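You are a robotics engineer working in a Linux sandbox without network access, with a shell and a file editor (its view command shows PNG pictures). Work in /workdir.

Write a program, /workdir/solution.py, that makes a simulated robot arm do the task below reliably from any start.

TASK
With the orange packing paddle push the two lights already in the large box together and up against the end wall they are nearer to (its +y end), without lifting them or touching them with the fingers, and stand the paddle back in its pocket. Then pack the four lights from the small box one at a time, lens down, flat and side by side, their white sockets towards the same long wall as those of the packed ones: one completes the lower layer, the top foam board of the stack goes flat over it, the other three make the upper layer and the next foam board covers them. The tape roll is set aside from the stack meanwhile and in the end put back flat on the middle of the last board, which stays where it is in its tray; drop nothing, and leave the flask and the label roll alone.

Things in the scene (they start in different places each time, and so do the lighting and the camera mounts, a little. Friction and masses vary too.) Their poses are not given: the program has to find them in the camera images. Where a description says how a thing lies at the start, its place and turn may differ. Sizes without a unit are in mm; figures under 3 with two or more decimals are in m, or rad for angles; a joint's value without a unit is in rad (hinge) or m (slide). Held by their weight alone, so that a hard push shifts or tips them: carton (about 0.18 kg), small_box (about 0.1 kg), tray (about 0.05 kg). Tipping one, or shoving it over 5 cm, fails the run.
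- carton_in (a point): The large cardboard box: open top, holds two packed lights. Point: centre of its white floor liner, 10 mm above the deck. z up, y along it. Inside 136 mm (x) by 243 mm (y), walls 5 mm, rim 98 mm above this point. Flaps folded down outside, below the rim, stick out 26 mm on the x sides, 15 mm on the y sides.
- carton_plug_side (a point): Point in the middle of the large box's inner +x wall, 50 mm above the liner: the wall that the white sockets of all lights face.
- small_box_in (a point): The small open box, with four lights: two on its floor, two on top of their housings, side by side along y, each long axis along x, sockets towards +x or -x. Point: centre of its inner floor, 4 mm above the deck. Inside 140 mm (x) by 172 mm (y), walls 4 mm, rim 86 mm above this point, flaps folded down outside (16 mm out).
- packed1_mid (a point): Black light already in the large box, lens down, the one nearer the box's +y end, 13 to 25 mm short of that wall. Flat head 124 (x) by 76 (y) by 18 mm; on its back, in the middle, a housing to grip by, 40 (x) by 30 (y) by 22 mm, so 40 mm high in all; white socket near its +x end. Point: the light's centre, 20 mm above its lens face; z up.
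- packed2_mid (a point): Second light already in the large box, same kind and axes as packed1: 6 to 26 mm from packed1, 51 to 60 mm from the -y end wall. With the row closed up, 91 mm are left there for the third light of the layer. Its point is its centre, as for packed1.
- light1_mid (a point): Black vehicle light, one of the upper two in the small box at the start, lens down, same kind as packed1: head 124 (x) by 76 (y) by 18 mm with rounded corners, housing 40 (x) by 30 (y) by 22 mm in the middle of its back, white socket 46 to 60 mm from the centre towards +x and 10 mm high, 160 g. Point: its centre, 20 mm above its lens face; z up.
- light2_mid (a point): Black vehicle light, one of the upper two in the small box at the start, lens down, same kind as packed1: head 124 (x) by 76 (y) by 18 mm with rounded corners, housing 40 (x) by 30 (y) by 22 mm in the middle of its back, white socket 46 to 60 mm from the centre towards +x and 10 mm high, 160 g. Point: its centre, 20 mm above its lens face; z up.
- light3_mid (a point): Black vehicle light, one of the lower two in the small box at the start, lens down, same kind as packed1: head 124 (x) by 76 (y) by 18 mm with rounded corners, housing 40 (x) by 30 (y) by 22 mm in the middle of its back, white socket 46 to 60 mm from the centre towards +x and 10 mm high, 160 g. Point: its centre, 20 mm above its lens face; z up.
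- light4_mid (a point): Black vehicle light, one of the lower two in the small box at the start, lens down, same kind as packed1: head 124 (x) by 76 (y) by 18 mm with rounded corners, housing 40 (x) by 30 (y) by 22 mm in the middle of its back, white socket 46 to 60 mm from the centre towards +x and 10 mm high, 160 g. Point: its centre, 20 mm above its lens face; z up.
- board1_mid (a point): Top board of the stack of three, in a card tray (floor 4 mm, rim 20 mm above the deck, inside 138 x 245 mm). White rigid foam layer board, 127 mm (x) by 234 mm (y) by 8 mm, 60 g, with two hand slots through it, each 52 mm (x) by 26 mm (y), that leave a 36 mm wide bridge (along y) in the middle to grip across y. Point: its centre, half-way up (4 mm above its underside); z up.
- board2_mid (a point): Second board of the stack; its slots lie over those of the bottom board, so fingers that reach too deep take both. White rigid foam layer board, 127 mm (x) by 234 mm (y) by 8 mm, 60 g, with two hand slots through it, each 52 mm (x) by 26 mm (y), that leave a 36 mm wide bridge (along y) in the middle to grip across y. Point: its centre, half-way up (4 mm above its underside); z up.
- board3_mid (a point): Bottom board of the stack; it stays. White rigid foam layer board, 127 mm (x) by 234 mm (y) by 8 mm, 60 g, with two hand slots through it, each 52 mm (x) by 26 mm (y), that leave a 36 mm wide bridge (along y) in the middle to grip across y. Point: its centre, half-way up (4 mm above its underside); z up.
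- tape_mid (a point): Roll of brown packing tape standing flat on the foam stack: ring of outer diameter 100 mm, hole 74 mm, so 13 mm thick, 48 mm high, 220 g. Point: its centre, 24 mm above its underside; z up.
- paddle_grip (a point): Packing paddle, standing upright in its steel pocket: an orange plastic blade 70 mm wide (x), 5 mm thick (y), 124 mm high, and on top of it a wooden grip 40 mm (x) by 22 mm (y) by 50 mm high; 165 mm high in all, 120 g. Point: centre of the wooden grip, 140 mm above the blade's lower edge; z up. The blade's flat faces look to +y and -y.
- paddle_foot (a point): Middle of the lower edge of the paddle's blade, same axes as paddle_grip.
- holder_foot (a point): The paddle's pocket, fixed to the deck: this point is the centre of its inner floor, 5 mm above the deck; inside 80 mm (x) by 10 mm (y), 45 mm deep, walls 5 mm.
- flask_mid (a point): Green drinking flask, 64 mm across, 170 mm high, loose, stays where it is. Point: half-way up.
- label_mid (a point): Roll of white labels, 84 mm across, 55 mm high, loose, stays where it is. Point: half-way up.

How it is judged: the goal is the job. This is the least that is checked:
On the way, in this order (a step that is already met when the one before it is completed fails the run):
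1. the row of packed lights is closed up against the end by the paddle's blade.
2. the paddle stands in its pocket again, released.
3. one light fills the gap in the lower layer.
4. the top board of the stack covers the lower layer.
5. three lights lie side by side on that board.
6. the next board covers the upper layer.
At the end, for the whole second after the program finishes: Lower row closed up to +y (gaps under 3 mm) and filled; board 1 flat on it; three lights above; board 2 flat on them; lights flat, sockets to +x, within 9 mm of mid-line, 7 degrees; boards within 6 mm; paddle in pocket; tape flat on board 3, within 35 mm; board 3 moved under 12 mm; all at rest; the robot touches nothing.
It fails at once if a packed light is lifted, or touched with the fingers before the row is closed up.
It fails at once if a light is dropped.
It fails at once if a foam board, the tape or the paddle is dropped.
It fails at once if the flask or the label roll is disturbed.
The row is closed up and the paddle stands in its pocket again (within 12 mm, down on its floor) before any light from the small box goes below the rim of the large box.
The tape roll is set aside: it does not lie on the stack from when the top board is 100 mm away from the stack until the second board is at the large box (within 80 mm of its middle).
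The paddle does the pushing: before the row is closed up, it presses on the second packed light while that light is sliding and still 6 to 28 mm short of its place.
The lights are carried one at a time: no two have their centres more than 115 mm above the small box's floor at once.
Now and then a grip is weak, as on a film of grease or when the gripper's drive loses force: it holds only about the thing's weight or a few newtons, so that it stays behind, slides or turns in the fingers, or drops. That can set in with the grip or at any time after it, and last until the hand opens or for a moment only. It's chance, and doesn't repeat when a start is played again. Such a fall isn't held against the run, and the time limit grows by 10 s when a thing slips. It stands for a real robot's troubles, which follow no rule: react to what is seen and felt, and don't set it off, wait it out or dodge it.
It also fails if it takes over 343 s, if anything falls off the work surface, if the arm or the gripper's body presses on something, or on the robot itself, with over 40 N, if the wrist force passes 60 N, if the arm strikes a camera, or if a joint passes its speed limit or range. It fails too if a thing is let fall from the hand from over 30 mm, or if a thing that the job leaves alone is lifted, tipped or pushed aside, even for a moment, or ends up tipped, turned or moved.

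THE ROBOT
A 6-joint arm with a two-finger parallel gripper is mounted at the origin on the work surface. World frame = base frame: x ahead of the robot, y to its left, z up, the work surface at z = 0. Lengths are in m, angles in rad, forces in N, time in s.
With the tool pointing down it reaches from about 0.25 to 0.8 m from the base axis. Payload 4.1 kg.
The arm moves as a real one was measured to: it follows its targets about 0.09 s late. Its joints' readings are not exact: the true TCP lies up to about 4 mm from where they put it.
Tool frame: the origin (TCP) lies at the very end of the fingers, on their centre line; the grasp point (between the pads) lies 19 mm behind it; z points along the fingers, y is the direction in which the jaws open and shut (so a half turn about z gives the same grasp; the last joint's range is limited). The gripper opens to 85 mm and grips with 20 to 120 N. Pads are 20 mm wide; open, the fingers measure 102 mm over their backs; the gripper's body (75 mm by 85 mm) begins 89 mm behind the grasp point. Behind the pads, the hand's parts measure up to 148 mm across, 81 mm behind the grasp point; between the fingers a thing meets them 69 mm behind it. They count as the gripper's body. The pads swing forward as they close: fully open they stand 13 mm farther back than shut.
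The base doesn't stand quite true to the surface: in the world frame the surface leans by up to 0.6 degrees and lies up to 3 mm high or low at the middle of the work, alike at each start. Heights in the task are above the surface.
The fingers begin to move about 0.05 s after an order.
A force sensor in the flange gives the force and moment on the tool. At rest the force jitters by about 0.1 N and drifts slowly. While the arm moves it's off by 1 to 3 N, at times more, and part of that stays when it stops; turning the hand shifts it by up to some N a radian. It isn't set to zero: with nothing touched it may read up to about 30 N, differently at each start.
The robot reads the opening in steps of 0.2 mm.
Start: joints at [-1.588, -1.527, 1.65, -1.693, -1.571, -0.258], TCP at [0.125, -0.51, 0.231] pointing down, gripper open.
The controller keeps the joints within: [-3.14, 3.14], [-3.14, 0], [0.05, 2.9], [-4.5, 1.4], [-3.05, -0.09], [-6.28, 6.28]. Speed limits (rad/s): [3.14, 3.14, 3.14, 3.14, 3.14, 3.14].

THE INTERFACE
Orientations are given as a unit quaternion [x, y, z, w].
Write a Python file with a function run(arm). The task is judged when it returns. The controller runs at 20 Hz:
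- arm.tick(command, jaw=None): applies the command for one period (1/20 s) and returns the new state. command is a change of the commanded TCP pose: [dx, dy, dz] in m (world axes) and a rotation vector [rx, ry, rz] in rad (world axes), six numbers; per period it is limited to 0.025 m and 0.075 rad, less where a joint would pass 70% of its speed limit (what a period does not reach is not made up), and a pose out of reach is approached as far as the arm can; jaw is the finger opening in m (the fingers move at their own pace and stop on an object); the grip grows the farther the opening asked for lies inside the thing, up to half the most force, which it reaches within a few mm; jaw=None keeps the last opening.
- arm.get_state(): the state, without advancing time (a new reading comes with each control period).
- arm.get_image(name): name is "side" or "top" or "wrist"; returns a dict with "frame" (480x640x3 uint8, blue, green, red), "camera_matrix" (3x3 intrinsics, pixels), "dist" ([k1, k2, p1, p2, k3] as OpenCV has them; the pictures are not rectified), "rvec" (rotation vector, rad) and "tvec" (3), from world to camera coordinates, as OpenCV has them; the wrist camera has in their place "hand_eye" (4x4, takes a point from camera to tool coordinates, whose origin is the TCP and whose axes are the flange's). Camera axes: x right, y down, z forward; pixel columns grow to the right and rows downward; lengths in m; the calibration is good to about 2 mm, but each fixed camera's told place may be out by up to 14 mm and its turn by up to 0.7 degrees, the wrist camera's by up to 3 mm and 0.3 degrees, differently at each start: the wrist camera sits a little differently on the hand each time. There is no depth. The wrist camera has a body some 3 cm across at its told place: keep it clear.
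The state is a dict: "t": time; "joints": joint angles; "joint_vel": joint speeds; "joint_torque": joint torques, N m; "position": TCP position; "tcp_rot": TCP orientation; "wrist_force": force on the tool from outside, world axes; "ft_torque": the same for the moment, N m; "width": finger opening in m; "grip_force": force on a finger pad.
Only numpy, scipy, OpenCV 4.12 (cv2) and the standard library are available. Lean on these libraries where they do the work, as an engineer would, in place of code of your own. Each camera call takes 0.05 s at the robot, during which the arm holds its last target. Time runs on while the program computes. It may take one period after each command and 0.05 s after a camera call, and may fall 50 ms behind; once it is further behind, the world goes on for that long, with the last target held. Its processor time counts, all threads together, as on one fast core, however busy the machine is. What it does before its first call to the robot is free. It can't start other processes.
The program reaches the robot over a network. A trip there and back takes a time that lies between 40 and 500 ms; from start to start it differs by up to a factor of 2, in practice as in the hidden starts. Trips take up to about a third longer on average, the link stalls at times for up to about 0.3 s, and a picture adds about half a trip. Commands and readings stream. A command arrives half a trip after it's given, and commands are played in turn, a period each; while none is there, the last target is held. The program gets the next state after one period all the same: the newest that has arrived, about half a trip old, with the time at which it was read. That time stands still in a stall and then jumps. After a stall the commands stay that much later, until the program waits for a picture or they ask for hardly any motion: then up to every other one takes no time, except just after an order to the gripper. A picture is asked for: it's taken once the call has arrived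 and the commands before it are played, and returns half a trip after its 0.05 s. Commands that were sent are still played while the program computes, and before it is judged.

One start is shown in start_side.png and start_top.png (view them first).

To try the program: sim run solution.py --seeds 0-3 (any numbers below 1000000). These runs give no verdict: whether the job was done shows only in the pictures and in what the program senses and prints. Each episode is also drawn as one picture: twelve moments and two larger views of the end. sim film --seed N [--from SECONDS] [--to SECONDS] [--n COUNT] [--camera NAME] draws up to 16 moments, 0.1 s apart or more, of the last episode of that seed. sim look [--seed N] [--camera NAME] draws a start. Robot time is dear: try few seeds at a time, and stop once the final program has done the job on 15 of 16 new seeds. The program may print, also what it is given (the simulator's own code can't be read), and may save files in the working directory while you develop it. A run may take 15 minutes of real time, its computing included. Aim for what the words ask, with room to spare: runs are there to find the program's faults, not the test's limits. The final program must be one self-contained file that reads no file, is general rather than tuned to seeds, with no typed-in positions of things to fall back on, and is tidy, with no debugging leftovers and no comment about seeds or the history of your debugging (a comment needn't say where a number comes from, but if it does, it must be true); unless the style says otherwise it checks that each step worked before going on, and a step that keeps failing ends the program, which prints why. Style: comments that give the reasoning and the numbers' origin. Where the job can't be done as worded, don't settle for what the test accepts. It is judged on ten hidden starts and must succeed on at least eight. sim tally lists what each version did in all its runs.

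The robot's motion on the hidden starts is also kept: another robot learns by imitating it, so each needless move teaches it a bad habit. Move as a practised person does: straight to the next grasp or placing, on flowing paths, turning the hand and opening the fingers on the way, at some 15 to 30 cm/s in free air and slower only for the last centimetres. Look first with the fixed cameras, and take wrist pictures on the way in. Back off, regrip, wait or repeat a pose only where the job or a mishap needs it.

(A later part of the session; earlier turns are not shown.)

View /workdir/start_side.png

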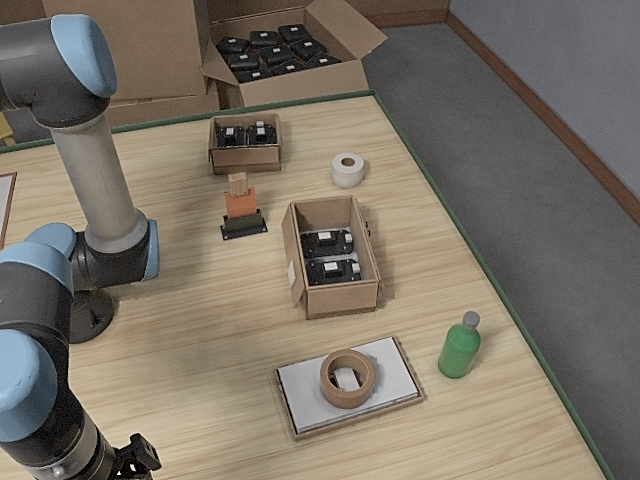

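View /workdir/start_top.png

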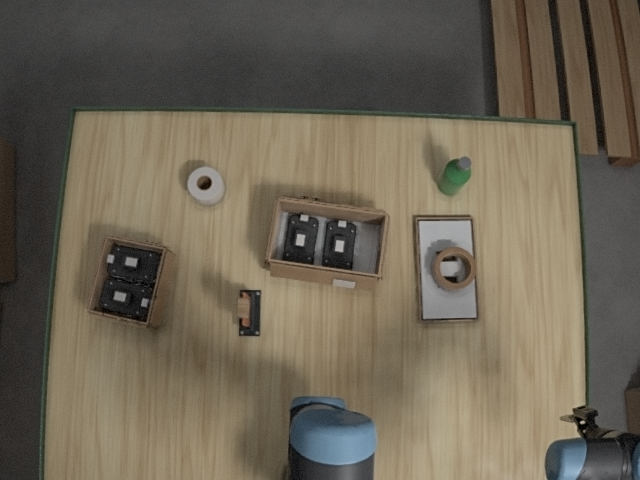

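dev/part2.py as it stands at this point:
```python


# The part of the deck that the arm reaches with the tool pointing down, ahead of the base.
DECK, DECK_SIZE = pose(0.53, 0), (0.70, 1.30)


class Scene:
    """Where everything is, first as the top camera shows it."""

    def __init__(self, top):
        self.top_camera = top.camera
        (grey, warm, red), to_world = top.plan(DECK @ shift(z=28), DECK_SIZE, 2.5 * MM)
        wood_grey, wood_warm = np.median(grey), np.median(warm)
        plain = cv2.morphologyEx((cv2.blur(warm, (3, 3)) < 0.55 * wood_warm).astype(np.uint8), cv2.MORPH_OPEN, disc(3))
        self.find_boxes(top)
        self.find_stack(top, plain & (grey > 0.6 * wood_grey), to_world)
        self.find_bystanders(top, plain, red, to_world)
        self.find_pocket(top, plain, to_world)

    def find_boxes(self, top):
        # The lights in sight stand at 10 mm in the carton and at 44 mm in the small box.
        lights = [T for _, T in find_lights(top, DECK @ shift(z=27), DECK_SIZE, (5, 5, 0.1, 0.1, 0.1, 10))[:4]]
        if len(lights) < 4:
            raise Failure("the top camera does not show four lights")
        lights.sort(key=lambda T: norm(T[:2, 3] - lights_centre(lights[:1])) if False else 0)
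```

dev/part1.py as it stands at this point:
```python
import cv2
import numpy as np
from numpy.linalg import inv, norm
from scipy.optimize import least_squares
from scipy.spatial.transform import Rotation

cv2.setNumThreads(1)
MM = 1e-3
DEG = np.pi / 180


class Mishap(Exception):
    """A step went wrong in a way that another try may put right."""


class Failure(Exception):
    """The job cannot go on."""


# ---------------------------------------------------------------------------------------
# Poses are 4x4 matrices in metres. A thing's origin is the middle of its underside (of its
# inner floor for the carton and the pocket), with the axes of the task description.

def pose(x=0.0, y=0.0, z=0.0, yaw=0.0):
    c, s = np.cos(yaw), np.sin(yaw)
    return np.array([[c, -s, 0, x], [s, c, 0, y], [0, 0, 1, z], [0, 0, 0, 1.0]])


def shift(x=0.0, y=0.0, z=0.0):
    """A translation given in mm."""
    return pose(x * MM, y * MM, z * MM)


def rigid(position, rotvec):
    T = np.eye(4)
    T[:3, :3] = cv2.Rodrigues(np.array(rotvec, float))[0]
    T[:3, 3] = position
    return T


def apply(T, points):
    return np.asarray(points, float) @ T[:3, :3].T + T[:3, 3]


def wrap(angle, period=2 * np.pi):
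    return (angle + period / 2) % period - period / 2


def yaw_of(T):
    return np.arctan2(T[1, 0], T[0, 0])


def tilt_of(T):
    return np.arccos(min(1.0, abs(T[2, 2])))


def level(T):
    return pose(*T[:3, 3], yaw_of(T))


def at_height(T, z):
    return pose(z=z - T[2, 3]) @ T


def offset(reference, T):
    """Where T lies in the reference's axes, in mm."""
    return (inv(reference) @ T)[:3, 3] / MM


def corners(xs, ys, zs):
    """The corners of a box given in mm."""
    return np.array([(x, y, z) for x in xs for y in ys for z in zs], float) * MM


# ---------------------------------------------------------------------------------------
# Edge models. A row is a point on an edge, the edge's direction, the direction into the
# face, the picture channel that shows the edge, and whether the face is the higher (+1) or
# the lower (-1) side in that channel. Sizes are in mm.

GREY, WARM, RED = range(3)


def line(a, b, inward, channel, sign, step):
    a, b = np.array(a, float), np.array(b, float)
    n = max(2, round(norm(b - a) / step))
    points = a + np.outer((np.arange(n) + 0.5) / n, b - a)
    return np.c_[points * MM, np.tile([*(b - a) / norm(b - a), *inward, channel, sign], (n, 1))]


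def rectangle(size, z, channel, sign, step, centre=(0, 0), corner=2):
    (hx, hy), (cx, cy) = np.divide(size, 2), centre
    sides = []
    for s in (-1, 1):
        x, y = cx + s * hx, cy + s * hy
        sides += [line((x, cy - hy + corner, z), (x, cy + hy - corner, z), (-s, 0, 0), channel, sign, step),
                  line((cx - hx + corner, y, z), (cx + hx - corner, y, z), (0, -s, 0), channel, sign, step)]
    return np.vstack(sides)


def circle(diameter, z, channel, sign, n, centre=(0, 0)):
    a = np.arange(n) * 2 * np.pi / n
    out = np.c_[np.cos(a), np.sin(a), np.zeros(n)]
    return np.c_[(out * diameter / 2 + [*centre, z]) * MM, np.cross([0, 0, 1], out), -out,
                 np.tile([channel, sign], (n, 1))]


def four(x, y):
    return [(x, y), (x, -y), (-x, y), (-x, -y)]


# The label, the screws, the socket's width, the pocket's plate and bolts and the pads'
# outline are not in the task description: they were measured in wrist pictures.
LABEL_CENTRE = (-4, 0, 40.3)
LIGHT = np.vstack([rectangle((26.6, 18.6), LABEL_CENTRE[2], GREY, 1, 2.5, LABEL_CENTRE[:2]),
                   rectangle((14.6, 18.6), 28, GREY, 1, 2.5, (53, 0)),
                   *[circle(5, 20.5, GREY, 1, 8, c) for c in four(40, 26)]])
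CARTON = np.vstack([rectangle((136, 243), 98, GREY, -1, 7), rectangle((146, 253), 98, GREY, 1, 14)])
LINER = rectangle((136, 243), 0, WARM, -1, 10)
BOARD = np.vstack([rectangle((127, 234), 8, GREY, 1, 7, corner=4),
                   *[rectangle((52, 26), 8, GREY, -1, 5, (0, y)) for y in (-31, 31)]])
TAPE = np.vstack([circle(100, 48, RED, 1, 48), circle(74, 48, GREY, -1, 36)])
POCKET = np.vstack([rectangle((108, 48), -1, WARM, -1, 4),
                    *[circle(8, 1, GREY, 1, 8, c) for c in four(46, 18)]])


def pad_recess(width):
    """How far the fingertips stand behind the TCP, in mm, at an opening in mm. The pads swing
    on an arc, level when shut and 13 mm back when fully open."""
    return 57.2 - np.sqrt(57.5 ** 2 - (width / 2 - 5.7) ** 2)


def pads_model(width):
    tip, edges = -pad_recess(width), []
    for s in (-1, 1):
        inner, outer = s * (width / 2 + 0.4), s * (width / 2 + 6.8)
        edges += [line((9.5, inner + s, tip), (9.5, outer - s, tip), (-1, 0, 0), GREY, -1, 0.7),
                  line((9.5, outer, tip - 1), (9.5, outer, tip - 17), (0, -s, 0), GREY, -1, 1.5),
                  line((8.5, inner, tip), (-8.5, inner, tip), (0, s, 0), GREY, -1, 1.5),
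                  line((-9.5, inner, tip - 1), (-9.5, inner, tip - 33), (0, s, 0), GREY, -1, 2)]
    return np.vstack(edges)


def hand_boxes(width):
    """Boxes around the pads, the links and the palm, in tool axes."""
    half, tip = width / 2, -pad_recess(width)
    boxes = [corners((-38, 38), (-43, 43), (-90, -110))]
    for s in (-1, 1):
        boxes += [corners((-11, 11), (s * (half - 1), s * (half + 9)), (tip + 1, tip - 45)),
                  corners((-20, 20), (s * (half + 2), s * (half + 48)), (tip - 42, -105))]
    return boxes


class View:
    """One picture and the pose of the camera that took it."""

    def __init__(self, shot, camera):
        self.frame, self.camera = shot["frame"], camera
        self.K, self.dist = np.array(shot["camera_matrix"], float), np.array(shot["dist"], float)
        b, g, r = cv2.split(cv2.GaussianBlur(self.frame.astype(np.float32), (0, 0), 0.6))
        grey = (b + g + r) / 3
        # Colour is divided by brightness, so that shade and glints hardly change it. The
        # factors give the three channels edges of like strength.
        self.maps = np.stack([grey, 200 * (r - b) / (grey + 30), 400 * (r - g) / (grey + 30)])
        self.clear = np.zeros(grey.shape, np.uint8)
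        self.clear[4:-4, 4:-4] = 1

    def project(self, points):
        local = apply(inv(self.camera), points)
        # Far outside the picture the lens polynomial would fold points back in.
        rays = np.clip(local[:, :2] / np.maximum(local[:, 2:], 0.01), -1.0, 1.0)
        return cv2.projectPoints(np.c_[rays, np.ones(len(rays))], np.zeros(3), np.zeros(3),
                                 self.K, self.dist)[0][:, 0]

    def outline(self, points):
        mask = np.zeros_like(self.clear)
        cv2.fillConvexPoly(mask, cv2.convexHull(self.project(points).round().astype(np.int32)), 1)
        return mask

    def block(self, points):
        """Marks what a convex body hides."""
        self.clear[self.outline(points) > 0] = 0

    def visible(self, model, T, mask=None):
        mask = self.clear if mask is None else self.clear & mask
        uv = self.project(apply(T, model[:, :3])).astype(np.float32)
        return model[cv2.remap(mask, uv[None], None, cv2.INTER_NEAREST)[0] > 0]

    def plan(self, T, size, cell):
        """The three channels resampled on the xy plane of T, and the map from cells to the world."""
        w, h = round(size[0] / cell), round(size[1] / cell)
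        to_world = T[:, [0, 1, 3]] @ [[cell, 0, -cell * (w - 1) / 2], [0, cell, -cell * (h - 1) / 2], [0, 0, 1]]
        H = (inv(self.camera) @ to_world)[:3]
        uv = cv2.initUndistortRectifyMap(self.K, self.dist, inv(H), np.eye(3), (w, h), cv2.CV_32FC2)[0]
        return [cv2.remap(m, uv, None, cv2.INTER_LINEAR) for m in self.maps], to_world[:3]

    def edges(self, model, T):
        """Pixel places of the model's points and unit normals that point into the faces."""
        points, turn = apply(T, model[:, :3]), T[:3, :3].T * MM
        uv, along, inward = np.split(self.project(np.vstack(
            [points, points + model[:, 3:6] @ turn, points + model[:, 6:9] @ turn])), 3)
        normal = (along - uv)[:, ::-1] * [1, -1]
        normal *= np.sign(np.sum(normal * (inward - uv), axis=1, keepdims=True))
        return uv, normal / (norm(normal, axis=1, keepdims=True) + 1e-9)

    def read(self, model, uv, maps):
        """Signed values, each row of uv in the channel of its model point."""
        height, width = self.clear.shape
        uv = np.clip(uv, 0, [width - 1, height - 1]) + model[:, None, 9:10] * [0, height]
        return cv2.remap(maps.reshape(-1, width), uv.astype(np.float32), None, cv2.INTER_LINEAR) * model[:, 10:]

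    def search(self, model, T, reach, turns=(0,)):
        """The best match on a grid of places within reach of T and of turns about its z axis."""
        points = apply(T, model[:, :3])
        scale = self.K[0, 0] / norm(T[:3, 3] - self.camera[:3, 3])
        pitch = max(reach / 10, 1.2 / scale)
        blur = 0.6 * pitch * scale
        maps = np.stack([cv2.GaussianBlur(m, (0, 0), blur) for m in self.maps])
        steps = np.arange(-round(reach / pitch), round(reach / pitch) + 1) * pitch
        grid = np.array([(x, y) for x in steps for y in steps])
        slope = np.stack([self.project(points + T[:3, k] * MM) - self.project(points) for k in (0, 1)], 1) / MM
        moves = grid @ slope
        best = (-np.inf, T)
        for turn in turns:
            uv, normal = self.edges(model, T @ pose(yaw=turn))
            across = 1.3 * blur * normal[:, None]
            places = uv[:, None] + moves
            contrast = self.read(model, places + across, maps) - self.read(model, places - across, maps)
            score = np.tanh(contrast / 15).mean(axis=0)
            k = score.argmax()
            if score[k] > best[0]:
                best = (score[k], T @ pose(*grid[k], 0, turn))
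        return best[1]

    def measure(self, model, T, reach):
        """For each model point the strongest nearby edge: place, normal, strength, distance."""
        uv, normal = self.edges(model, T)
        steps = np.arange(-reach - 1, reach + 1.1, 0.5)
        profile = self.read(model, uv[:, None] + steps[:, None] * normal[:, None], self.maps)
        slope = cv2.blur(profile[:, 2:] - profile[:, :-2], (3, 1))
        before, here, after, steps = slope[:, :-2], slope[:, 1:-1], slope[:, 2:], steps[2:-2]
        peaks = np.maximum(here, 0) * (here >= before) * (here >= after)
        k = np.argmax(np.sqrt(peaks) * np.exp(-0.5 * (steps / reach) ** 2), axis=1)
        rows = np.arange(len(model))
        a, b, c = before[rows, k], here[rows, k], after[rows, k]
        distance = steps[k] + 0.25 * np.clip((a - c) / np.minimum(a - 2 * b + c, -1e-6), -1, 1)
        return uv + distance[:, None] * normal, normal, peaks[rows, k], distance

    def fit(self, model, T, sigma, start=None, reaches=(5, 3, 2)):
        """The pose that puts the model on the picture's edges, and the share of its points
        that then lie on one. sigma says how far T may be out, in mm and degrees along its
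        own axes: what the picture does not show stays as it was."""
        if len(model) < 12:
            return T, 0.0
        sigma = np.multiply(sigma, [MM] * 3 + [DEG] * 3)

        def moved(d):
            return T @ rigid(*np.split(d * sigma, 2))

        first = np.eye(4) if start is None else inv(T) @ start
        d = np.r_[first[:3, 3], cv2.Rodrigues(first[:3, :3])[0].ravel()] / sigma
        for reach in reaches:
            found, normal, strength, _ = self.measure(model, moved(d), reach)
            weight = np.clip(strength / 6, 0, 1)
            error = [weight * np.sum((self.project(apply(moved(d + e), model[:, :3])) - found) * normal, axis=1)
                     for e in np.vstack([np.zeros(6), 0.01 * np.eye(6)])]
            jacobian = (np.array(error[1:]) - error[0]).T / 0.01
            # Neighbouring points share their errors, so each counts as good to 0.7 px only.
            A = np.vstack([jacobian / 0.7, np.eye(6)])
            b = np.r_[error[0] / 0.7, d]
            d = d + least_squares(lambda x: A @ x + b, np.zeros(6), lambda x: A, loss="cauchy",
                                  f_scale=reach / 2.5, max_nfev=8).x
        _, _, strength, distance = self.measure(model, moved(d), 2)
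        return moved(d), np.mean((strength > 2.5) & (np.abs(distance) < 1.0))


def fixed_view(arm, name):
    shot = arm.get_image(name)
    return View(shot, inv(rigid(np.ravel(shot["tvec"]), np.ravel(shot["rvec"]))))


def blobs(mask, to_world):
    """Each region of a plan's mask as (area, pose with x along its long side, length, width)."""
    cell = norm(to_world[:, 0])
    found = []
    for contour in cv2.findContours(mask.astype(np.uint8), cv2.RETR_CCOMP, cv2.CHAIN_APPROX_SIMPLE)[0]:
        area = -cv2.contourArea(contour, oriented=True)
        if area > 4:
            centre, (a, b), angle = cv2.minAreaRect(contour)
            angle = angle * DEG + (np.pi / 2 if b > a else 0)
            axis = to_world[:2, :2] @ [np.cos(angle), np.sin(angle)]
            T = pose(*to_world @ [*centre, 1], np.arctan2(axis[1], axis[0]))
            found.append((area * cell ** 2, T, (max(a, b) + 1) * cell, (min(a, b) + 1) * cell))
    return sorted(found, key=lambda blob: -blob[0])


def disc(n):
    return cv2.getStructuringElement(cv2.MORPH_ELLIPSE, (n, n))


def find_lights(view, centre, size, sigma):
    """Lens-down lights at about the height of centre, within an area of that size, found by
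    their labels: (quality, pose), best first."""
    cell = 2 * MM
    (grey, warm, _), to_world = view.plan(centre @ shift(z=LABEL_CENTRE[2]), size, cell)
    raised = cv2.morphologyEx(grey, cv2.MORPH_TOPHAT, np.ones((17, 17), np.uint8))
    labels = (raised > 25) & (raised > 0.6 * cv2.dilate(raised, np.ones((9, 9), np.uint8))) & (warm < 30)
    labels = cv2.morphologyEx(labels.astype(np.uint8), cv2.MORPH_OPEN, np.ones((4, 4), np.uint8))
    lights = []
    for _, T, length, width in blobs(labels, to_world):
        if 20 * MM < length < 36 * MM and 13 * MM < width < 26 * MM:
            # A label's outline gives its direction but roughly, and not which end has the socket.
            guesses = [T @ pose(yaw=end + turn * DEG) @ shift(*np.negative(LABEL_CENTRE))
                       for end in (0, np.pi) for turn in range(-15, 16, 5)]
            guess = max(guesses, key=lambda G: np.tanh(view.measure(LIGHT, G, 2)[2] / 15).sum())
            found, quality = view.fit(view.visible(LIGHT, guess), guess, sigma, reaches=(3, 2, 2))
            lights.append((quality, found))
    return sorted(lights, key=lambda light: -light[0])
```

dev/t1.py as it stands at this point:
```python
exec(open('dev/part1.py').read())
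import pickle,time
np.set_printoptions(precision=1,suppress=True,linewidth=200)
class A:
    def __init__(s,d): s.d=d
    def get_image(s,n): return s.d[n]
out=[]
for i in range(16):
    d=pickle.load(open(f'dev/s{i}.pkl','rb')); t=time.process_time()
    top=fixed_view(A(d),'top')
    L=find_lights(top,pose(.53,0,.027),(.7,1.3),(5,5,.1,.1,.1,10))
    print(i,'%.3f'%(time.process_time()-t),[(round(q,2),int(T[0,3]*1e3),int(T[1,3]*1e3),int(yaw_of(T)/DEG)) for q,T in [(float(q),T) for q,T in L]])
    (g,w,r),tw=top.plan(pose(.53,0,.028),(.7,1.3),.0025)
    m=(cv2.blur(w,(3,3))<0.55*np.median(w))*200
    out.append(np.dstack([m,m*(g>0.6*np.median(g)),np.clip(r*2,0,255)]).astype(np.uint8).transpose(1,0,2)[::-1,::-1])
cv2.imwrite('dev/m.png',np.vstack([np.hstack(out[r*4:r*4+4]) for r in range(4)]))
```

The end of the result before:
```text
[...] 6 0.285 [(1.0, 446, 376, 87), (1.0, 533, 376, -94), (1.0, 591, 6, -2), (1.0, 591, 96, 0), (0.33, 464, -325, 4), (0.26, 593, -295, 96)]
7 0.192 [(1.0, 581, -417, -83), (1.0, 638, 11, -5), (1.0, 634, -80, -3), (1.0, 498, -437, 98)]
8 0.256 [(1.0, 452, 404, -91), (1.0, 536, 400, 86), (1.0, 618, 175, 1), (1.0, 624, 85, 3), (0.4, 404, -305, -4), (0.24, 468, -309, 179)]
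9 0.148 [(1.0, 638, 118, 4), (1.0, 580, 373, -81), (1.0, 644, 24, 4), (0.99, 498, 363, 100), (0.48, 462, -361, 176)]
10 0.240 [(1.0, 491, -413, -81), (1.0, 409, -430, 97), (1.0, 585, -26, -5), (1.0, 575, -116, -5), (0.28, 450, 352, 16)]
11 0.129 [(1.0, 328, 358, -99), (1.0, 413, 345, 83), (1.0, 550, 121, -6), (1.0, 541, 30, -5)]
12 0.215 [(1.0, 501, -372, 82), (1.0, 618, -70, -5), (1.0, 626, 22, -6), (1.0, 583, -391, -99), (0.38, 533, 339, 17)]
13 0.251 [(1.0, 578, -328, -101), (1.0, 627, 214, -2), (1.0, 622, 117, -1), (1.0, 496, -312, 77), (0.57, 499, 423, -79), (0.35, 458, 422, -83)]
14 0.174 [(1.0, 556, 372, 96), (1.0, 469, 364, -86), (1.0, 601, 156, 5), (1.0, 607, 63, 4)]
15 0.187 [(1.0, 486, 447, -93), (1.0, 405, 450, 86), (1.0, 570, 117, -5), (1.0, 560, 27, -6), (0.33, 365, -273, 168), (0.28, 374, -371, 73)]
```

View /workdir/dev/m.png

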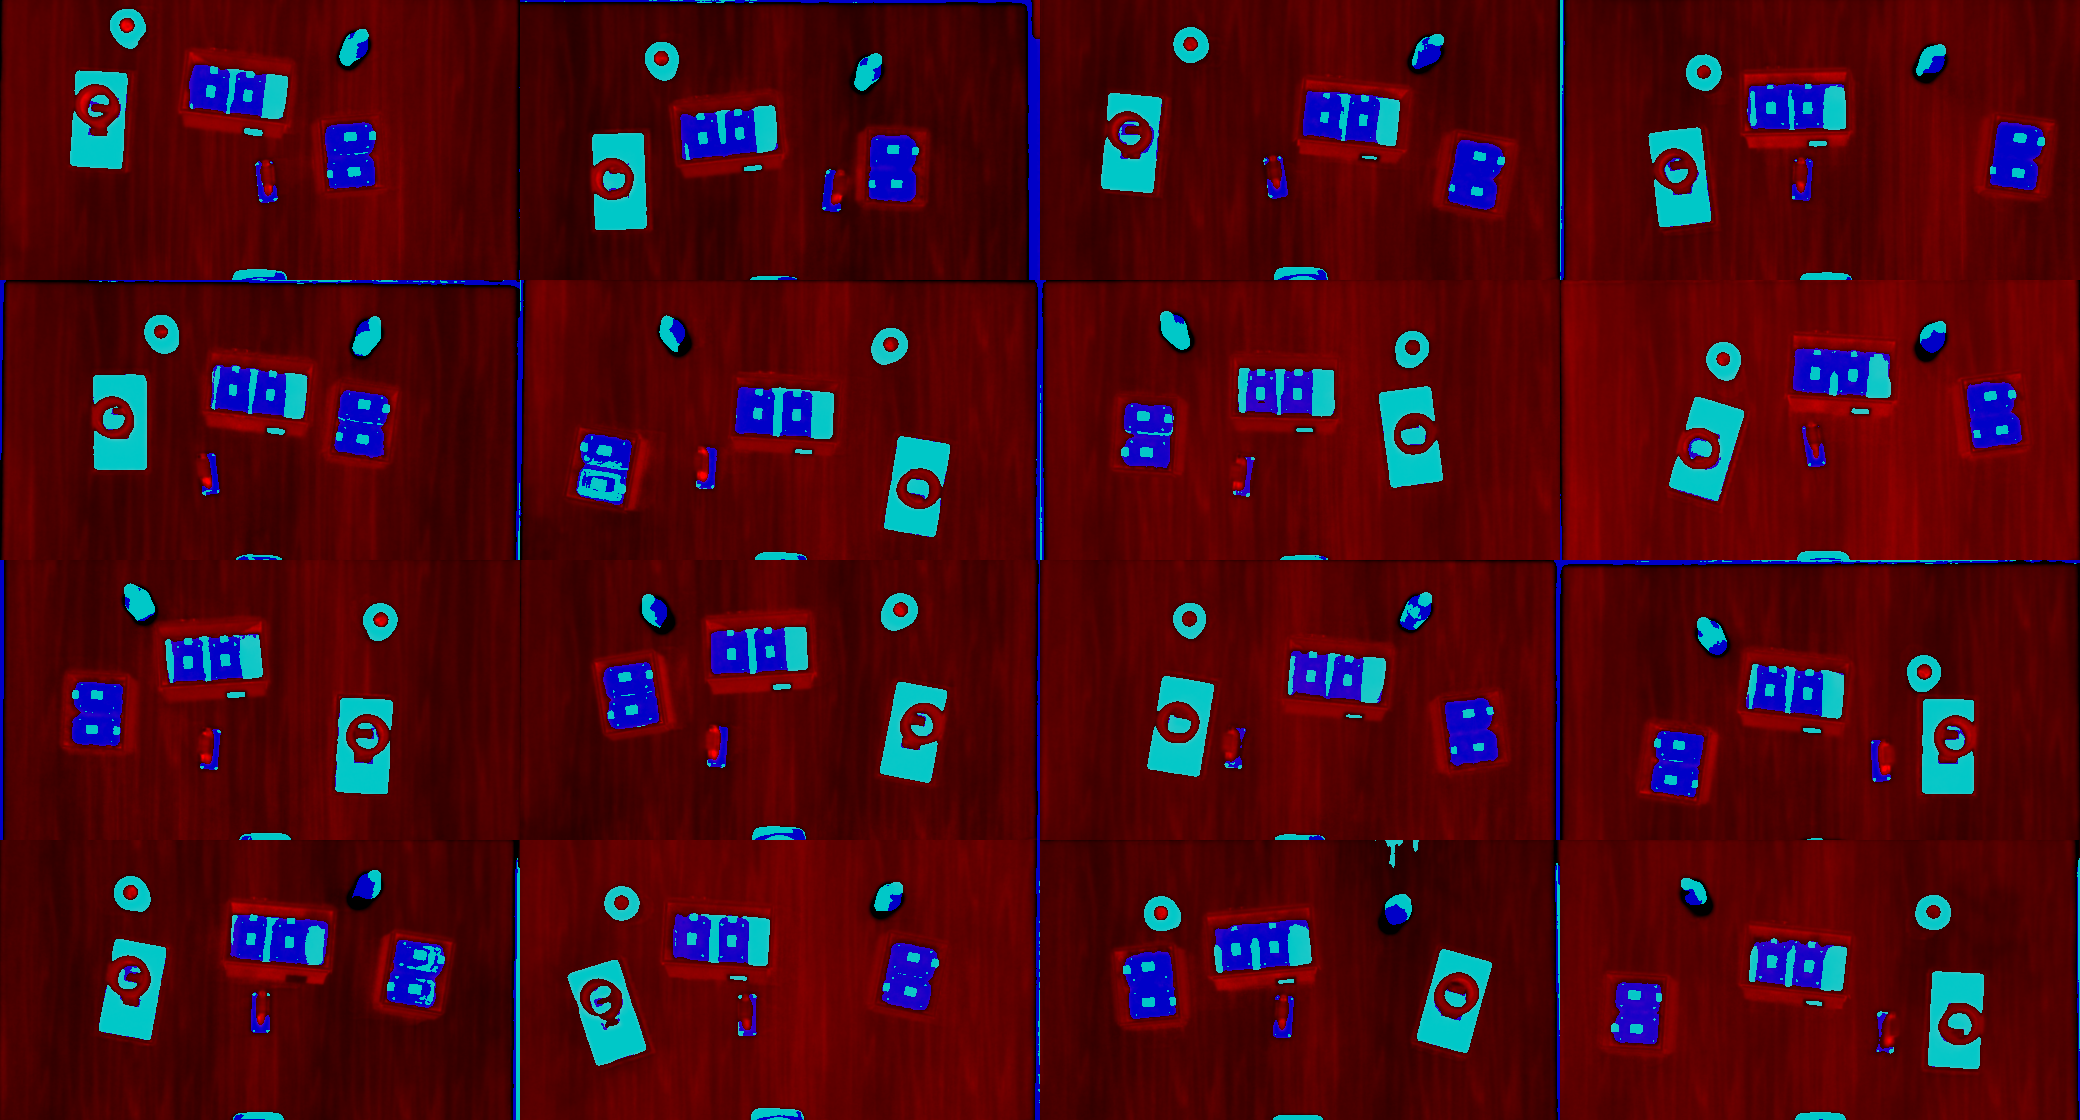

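```bash
cd /workdir; sed -i 's/^from scipy.optimize import least_squares/from scipy.interpolate import BSpline\nfrom scipy.optimize import least_squares/' dev/part1.py
cat > dev/part2.py <<'E'


# ---------------------------------------------------------------------------------------
# The scene

# The part of the deck ahead of the base that the arm can reach.
DECK, DECK_SIZE = pose(0.53, 0), (0.70, 1.30)
ON_DECK = (5, 5, 0.1, 0.1, 0.1, 5)          # sigma of a fit whose height is taken as known


class Scene:
    """Where everything is: from the top camera at first, then from the wrist camera."""

    def __init__(self, top):
        (grey, warm, red), to_world = top.plan(DECK @ shift(z=28), DECK_SIZE, 2.5 * MM)
        # Deck and cardboard are warm in colour; foam, steel and the lights are not.
        plain = cv2.blur(warm, (3, 3)) < 0.55 * np.median(warm)
        white = plain & (grey > 0.6 * np.median(grey))
        self.find_boxes(top)
        self.find_stack(top, white, to_world)
        self.find_pocket(top, plain, red - np.median(red), to_world)
        self.find_bystanders(top, white, red, to_world)

    def find_boxes(self, top):
        # The lights in sight stand at 10 mm (carton) or 44 mm (small box): search in between.
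        lights = [T for quality, T in find_lights(top, DECK @ shift(z=27), DECK_SIZE, ON_DECK)[:4] if quality > 0.6]
        if len(lights) < 4:
            raise Failure("the top camera does not show four lights")
        lights = sorted(lights, key=lambda T, first=lights[0]: norm(offset(first, T)))
        options = []
        for packed, loose in ((lights[:2], lights[2:]), (lights[2:], lights[:2])):
            packed = [top.slide(T, 10 * MM) for T in packed]
            packed.sort(key=lambda T, first=packed[0]: -offset(first, T)[1])
            guess = top.search(np.vstack([CARTON, LINER]), packed[0] @ shift(y=-64.5), 15 * MM, np.arange(-6, 7, 2) * DEG)
            carton, quality = top.fit(CARTON, guess, ON_DECK, reaches=(2, 2))
            options.append((quality, carton, packed, [top.slide(T, 44 * MM) for T in loose]))
        _, self.carton, self.packed, self.loose = max(options, key=lambda option: option[0])
        a, b = self.loose
        self.small_box = pose(*(a[:2, 3] + b[:2, 3]) / 2, 4 * MM, yaw_of(a))

    def find_stack(self, top, white, to_world):
        # The tape may cut the board's white face in two; closing joins it again.
        joined = cv2.morphologyEx(white.astype(np.uint8), cv2.MORPH_OPEN, disc(9))
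        for T, hx, hy in ((self.carton, 73, 127), (self.small_box, 74, 90)):
            cells = (apply(T, corners((-hx, hx), (-hy, hy), (0,)))[:, :2] - to_world[:2, 2]) / to_world[0, 0]
            cv2.fillConvexPoly(joined, cv2.convexHull(cells.astype(np.int32)), 0)
        options = []
        for mask in (joined, cv2.morphologyEx(joined, cv2.MORPH_CLOSE, disc(7)), white):
            options += [(abs(length - 234 * MM) + abs(width - 127 * MM), T) for _, T, length, width in blobs(mask, to_world)]
        misfit, T = min(options, key=lambda option: option[0])
        if misfit > 40 * MM:
            raise Failure("the top camera does not show the stack of boards")
        board, _ = top.fit(BOARD, T @ pose(z=-8 * MM, yaw=np.pi / 2), ON_DECK, reaches=(3, 2))
        self.stack = board @ shift(z=-16)           # the bottom board
        self.tape, _ = top.fit(TAPE, top.search(TAPE, board @ shift(z=8), 50 * MM), ON_DECK, reaches=(3, 2))

    def find_pocket(self, top, plain, red, to_world):
        # The paddle hides part of the pocket's plate; the two together make one patch.
        patch = cv2.morphologyEx((plain | (red > 35)).astype(np.uint8), cv2.MORPH_CLOSE, disc(3))
        options = []
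        for _, T, length, width in blobs(patch, to_world):
            if 70 * MM < length < 170 * MM and 15 * MM < width < 80 * MM:
                guess = top.search(POCKET, top.slide(T, 5 * MM), 25 * MM, np.arange(-24, 25, 4) * DEG)
                options.append(top.fit(POCKET, guess, ON_DECK, reaches=(2, 2)))
        if not options:
            raise Failure("the top camera does not show the paddle's pocket")
        self.pocket = max(options, key=lambda option: option[1])[0]

    def find_bystanders(self, top, white, red, to_world):
        green = blobs(red < -25, to_world)
        rolls = [top.fit(ROLL, top.search(ROLL, top.slide(T, 55 * MM) @ shift(z=-55), 15 * MM), ON_DECK, reaches=(2,))
                 for _, T, length, width in blobs(white, to_world) if 70 * MM < width <= length < 120 * MM
                 and norm(offset(self.carton, T)[:2]) > 130 and norm(offset(self.stack, T)[:2]) > 110]
        if not green or not rolls:
            raise Failure("the top camera does not show the flask and the label roll")
        self.flask = at_height(top.slide(green[0][1], 90 * MM), 0)
        self.roll = max(rolls, key=lambda option: option[1])[0]

    def correct(self, error):
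        """Moves everything by the top camera's error, once the wrist camera has shown it."""
        move = pose(*error[:2])
        for name in ("carton", "small_box", "stack", "tape", "flask", "roll"):
            setattr(self, name, move @ getattr(self, name))
        self.packed = [move @ T for T in self.packed]
        self.loose = [move @ T for T in self.loose]

    def obstacles(self, skip=()):
        """Pose, half sizes, rounding and height above the deck, in mm, flaps included."""
        things = {"carton": (self.carton, 99, 142, 0, 108), "small box": (self.small_box, 90, 106, 0, 90),
                  "stack": (self.stack, 73, 127, 0, 28), "tape": (self.tape, 0, 0, 50, self.tape[2, 3] / MM + 48),
                  "pocket": (self.pocket, 54, 24, 0, 50), "paddle": (self.pocket, 40, 18, 0, 170),
                  "flask": (self.flask, 0, 0, 42, 170), "roll": (self.roll, 0, 0, 47, 55)}
        return [thing for name, thing in things.items() if name not in skip]

    def clearance(self, points, skip=()):
        """For each point the room to the nearest obstacle, sideways or upwards, in mm."""
        room = np.full(len(points), np.inf)
        for T, hx, hy, radius, height in self.obstacles(skip):
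            local = np.abs(apply(inv(level(T)), points)[:, :2]) / MM - [hx, hy]
            beside = norm(np.maximum(local, 0), axis=1) + np.minimum(local.max(axis=1), 0) - radius
            room = np.minimum(room, np.maximum(beside, points[:, 2] / MM - height))
        return room


# ---------------------------------------------------------------------------------------
# Motion. The hand's coordinates are x, y, z, the yaw (not wrapped) and two of tilt.

PERIOD = 0.05
FLIP = np.diag([1.0, -1.0, -1.0, 1.0])      # the tool pointing down
FREE_SPEED, NEAR_SPEED, TOUCH_SPEED = 0.28, 0.16, 0.025
ACCELERATION = 0.8
# A turn counts as travel at this radius. That gives 1.1 rad/s at most, which with the base's
# turn on top keeps the last joint under the 2.2 rad/s at which the controller cuts commands.
TURN_RADIUS = 0.25


def hand_pose(q):
    return rigid(q[:3], [*q[4:], 0]) @ pose(yaw=q[3]) @ FLIP


def coordinates(T, near_yaw):
    axis = np.cross([0, 0, -1], T[:3, 2])
    tilt = axis / max(norm(axis), 1e-9) * np.arctan2(norm(axis), -T[2, 2])
    yaw = yaw_of(rigid([0, 0, 0], -tilt) @ T)
    return np.array([*T[:3, 3], near_yaw + wrap(yaw - near_yaw), *tilt[:2]])


def with_z(q, z):
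    return np.r_[q[:2], z, q[3:]]


def curve(*controls):
    """A smooth path from the first control point to the last, cutting the corners between."""
    n = len(controls)
    degree = min(2, n - 1)
    knots = np.r_[np.zeros(degree), np.linspace(0, 1, n - degree + 1), np.ones(degree)]
    return BSpline(knots, np.array(controls), degree)(np.linspace(0, 1, 30 * (n - 1)))


def schedule(path, speed, soft_start, soft_end):
    """The path's points, one per period, within the limits of speed and acceleration."""
    def lengths(p):
        d = np.diff(p, axis=0)
        return np.maximum(norm(d[:, :3], axis=1), TURN_RADIUS * norm(d[:, 3:], axis=1))

    def resample(at, known, values):
        return np.array([np.interp(at, known, column) for column in values.T]).T

    along = np.r_[0, np.cumsum(lengths(path) + 1e-9)]
    s = np.linspace(0, along[-1], max(5, int(along[-1] / (1.5 * MM))))
    path, ds = resample(s, along, path), s[1]
    bend = norm(np.diff(path * ([1] * 3 + [TURN_RADIUS] * 3), 2, axis=0), axis=1) / ds ** 2
    v = np.r_[0, np.minimum(speed, np.sqrt(ACCELERATION / (bend + 1e-6))), 0]
    if soft_start:
        v = np.minimum(v, TOUCH_SPEED + 8 * s)
    if soft_end:
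        v = np.minimum(v, TOUCH_SPEED + 4 * s[::-1])
    gain = 2 * ACCELERATION * s
    v2 = np.minimum.accumulate(v ** 2 - gain) + gain
    v = np.sqrt(np.maximum(np.minimum.accumulate((v2 + gain)[::-1])[::-1] - gain, 0))
    t = np.r_[0, np.cumsum(2 * ds / (v[1:] + v[:-1]))]
    n = int(np.ceil(t[-1] / PERIOD))
    points = resample(np.arange(-1, n + 3) * t[-1] / n, t, path)
    return (points[:-2] + points[1:-1] + points[2:])[1:] / 3      # averaging takes the jerk out


class Hand:
    """The arm and gripper, the commanded pose, and the wrist camera."""

    def __init__(self, arm):
        self.arm, self.state = arm, arm.get_state()
        self.q = coordinates(self.measured(), 0)
        self.jaw = self.state["width"]
        self.held_width = None
        self.mount = np.eye(4)

    def measured(self):
        return rigid(self.state["position"], Rotation.from_quat(self.state["tcp_rot"]).as_rotvec())

    def pose(self):
        return hand_pose(self.q)

    def width(self):
        return self.state["width"] / MM

    def force(self):
        """In tool axes, where the sensor's offset stays much the same."""
        return self.measured()[:3, :3].T @ self.state["wrist_force"]

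    def step(self, q):
        turn = Rotation.from_matrix(hand_pose(q)[:3, :3] @ self.pose()[:3, :3].T).as_rotvec()
        self.state = self.arm.tick(np.r_[q[:3] - self.q[:3], turn], self.jaw)
        self.q = np.array(q)

    def wait(self, periods):
        for _ in range(periods):
            self.step(self.q)

    def has_lost_load(self):
        return self.held_width is not None and self.width() < self.held_width - 2.5

    def follow(self, path, speed=FREE_SPEED, soft_start=False, soft_end=False, limit=20, opening=None):
        """Runs along a path. It stops at a force over the limit or when the load is gone.
        opening is (mm, height): the fingers take that opening once they are that high."""
        resting = self.force()
        for q in schedule(np.vstack([self.q, path]), speed, soft_start, soft_end):
            if opening is not None and q[2] >= opening[1]:
                self.jaw = opening[0] * MM
            velocity = q - self.q
            self.step(q)
            if norm(self.force() - resting) > limit:
                # Readings come late: go back to before the place where the force was felt.
                felt = coordinates(self.measured(), self.q[3])
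                back = felt - velocity / max(norm(velocity[:3]), MM) * 4 * MM
                for p in np.linspace(self.q, back, 2 + int(norm((back - self.q)[:3]) / (12 * MM)))[1:]:
                    self.step(p)
                raise Mishap("the hand ran into something")
            if self.has_lost_load():
                for share in (0.7, 0.4, 0.15):
                    self.step(self.q + share * velocity)
                raise Mishap("the load slipped out of the fingers")

    def move_jaw(self, opening):
        """Orders an opening in mm and waits until the fingers have come to rest."""
        before, self.jaw = self.width(), opening * MM
        last = self.state
        for _ in range(40):
            self.wait(1)
            if self.state["t"] > last["t"] + 0.03:
                still = abs(self.state["width"] - last["width"]) < 0.5 * MM
                if abs(self.width() - opening) < 1 or (still and abs(self.width() - before) > 2):
                    return
                last = self.state

    def picture(self, settle=3):
        """A wrist picture. The arm follows 0.09 s late, so it needs a moment to settle first."""
        self.wait(settle)
        shot = self.arm.get_image("wrist")
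        self.state = self.arm.get_state()
        tool = self.measured()
        view = View(shot, tool @ self.mount @ np.array(shot["hand_eye"]))
        for box in hand_boxes(self.width()):
            view.block(apply(tool, box))
        return view

    def calibrate(self):
        """The camera's told place is up to 3 mm out; the pads in its picture show by how much."""
        shot = self.arm.get_image("wrist")
        view = View(shot, np.array(shot["hand_eye"]))
        # Fit about the camera's own place, where the errors of place and turn are independent.
        centre, model = pose(*view.camera[:3, 3]), pads_model(self.width())
        model[:, :3] -= centre[:3, 3]
        start = view.search(pads_model(self.width()), np.eye(4), 5 * MM) @ centre
        seen, quality = view.fit(model, centre, (2, 2, 2, 0.15, 0.15, 0.15), start, (3, 2, 2))
        if quality > 0.6:
            self.mount = centre @ inv(seen)
E
python3 - <<'E'
s=open('/workdir/dev/part1.py').read()
s=s.replace('''    def outline(self, points):''','''    def slide(self, T, z):
        """T moved along the line of sight to the height z."""
        eye = self.camera[:3, 3]
        return pose(*eye + (T[:3, 3] - eye) * (z - eye[2]) / (T[2, 3] - eye[2]), yaw_of(T))

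    def outline(self, points):''')
s=s.replace('''POCKET = np.vstack''','''ROLL = circle(84, 55, WARM, -1, 36)
POCKET = np.vstack''')
open('/workdir/dev/part1.py','w').write(s)
E
cat > dev/t1.py <<'E'
exec(open('dev/part1.py').read()+open('dev/part2.py').read())
import pickle,time
np.set_printoptions(precision=1,suppress=True,linewidth=200)
class A:
    def __init__(s,d): s.d=d
    def get_image(s,n): return s.d[n]
    def get_state(s): return s.d['s']
out=[]
for i in range(16):
    d=pickle.load(open(f'dev/s{i}.pkl','rb')); t=time.process_time()
    top=fixed_view(A(d),'top')
    S=Scene(top); t1=time.process_time()-t
    h=Hand(A(d)); h.calibrate()
    print(i,'%.3f'%t1,apply(h.mount,[0,0,-.013])*1e3+[0,0,13],offset(S.carton,S.packed[0]),offset(S.carton,S.packed[1]),offset(S.stack,S.tape),[round(yaw_of(T)/DEG) for T in(S.carton,S.pocket,S.stack,S.small_box)])
    im=cv2.resize(top.frame,None,fx=2,fy=2)
    for m,T in[(CARTON,S.carton),(POCKET,S.pocket),(BOARD,S.stack@shift(z=16)),(TAPE,S.tape),(ROLL,S.roll),(circle(64,100,0,1,20),S.flask)]+[(LIGHT,T) for T in S.packed+S.loose]:
        for p in top.project(apply(T,m[:,:3])): cv2.circle(im,tuple(np.round(p*2+.5).astype(int)),1,(0,0,255),-1)
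    out.append(cv2.resize(im[200:760,140:1240],None,fx=.6,fy=.6,interpolation=cv2.INTER_AREA))
cv2.imwrite('dev/m.png',np.vstack([np.hstack(out[r*3:r*3+3]) for r in range(5)]))
E
python3 dev/t1.py
```

View /workdir/dev/m.png

```text
0 0.986 [ 2.4 -0.7  1.4] [ 0.7 66.2  0.1] [  1.7 -25.2   0.1] [ 6.2 24.7 24. ] [-7, 5, -94, -85]
1 0.844 [2.4 2.1 0.5] [ 5.1 65.6  0.4] [  6.8 -25.7   0.5] [ 5.9 -1.2 24. ] [6, 174, 92, -92]
2 0.943 [ 3.1 -0.6 -0.3] [-0.9 67.1  0. ] [  1.1 -28.7   0. ] [ 1.7 20.1 24. ] [-6, 8, -95, -99]
3 0.672 [ 0.7 -0.2  1.7] [ 0.5 62.1  0. ] [ -0.7 -28.2   0. ] [ -0.9 -16.7  24. ] [1, 176, 97, -97]
4 0.753 [ 0.4  0.  -2.1] [ 7.9 64.7  0.6] [  6.3 -27.6   0.5] [ 5.8 -4.3 24. ] [-6, -172, 90, 82]
5 0.584 [-1.1 -0.7 -1.4] [ 4.3 68.   0.3] [  6.6 -27.3   0.4] [-3.7 -7.3 24. ] [-4, 177, -100, 80]
6 0.623 [ 1.2 -0.8  2.4] [-2.2 61.9  0. ] [ -0.4 -29.2   0. ] [-1.7 -2.  24. ] [-1, 173, 98, 88]
7 0.655 [1.1 0.6 1. ] [ 1.2 65.   0. ] [  2.5 -28.    0.1] [-7.5 -8.2 24. ] [-3, 10, -107, -83]
8 0.840 [1.6 1.1 1. ] [-2.3 64.   0. ] [ -2.1 -27.2   0. ] [-2.5 22.2 24. ] [4, 175, -93, -92]
9 1.134 [ 1.  -1.2  0.6] [ 3.8 67.9  0.2] [  4.5 -27.1   0.2] [ 9.2 17.3 24. ] [4, 176, -101, -81]
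10 0.494 [ 2.8  2.  -1.3] [ 7.5 63.6  0.6] [  5.4 -27.2   0.4] [ 2.2  5.4 24. ] [-5, 150, -100, -81]
11 0.791 [ 3.2 -0.9 -0.8] [ 3.6 64.7  0.2] [  5.2 -28.5   0.3] [ 7.4 19.5 24. ] [-6, 3, -91, -100]
12 1.028 [0.1 0.3 1.8] [ 4.9 67.6  0.2] [  5.  -26.7   0.2] [-5.5 23.8 24. ] [-5, 179, -100, 82]
13 0.734 [ 0.9 -1.8  1.4] [ 1.1 68.5  0. ] [  1.7 -29.5  -0. ] [ -1.3 -30.1  24. ] [-3, 180, 108, -101]
14 0.651 [ 2.2 -0.7  0.6] [ 0.7 65.1  0. ] [ -2.5 -28.9   0. ] [-10.9  10.2  24. ] [5, 176, -106, 96]
15 0.631 [0.7 2.7 2.2] [ 0.3 64.9  0. ] [ -0.  -27.3   0. ] [  2.6 -14.1  24. ] [-6, 42, -93, -94]
```

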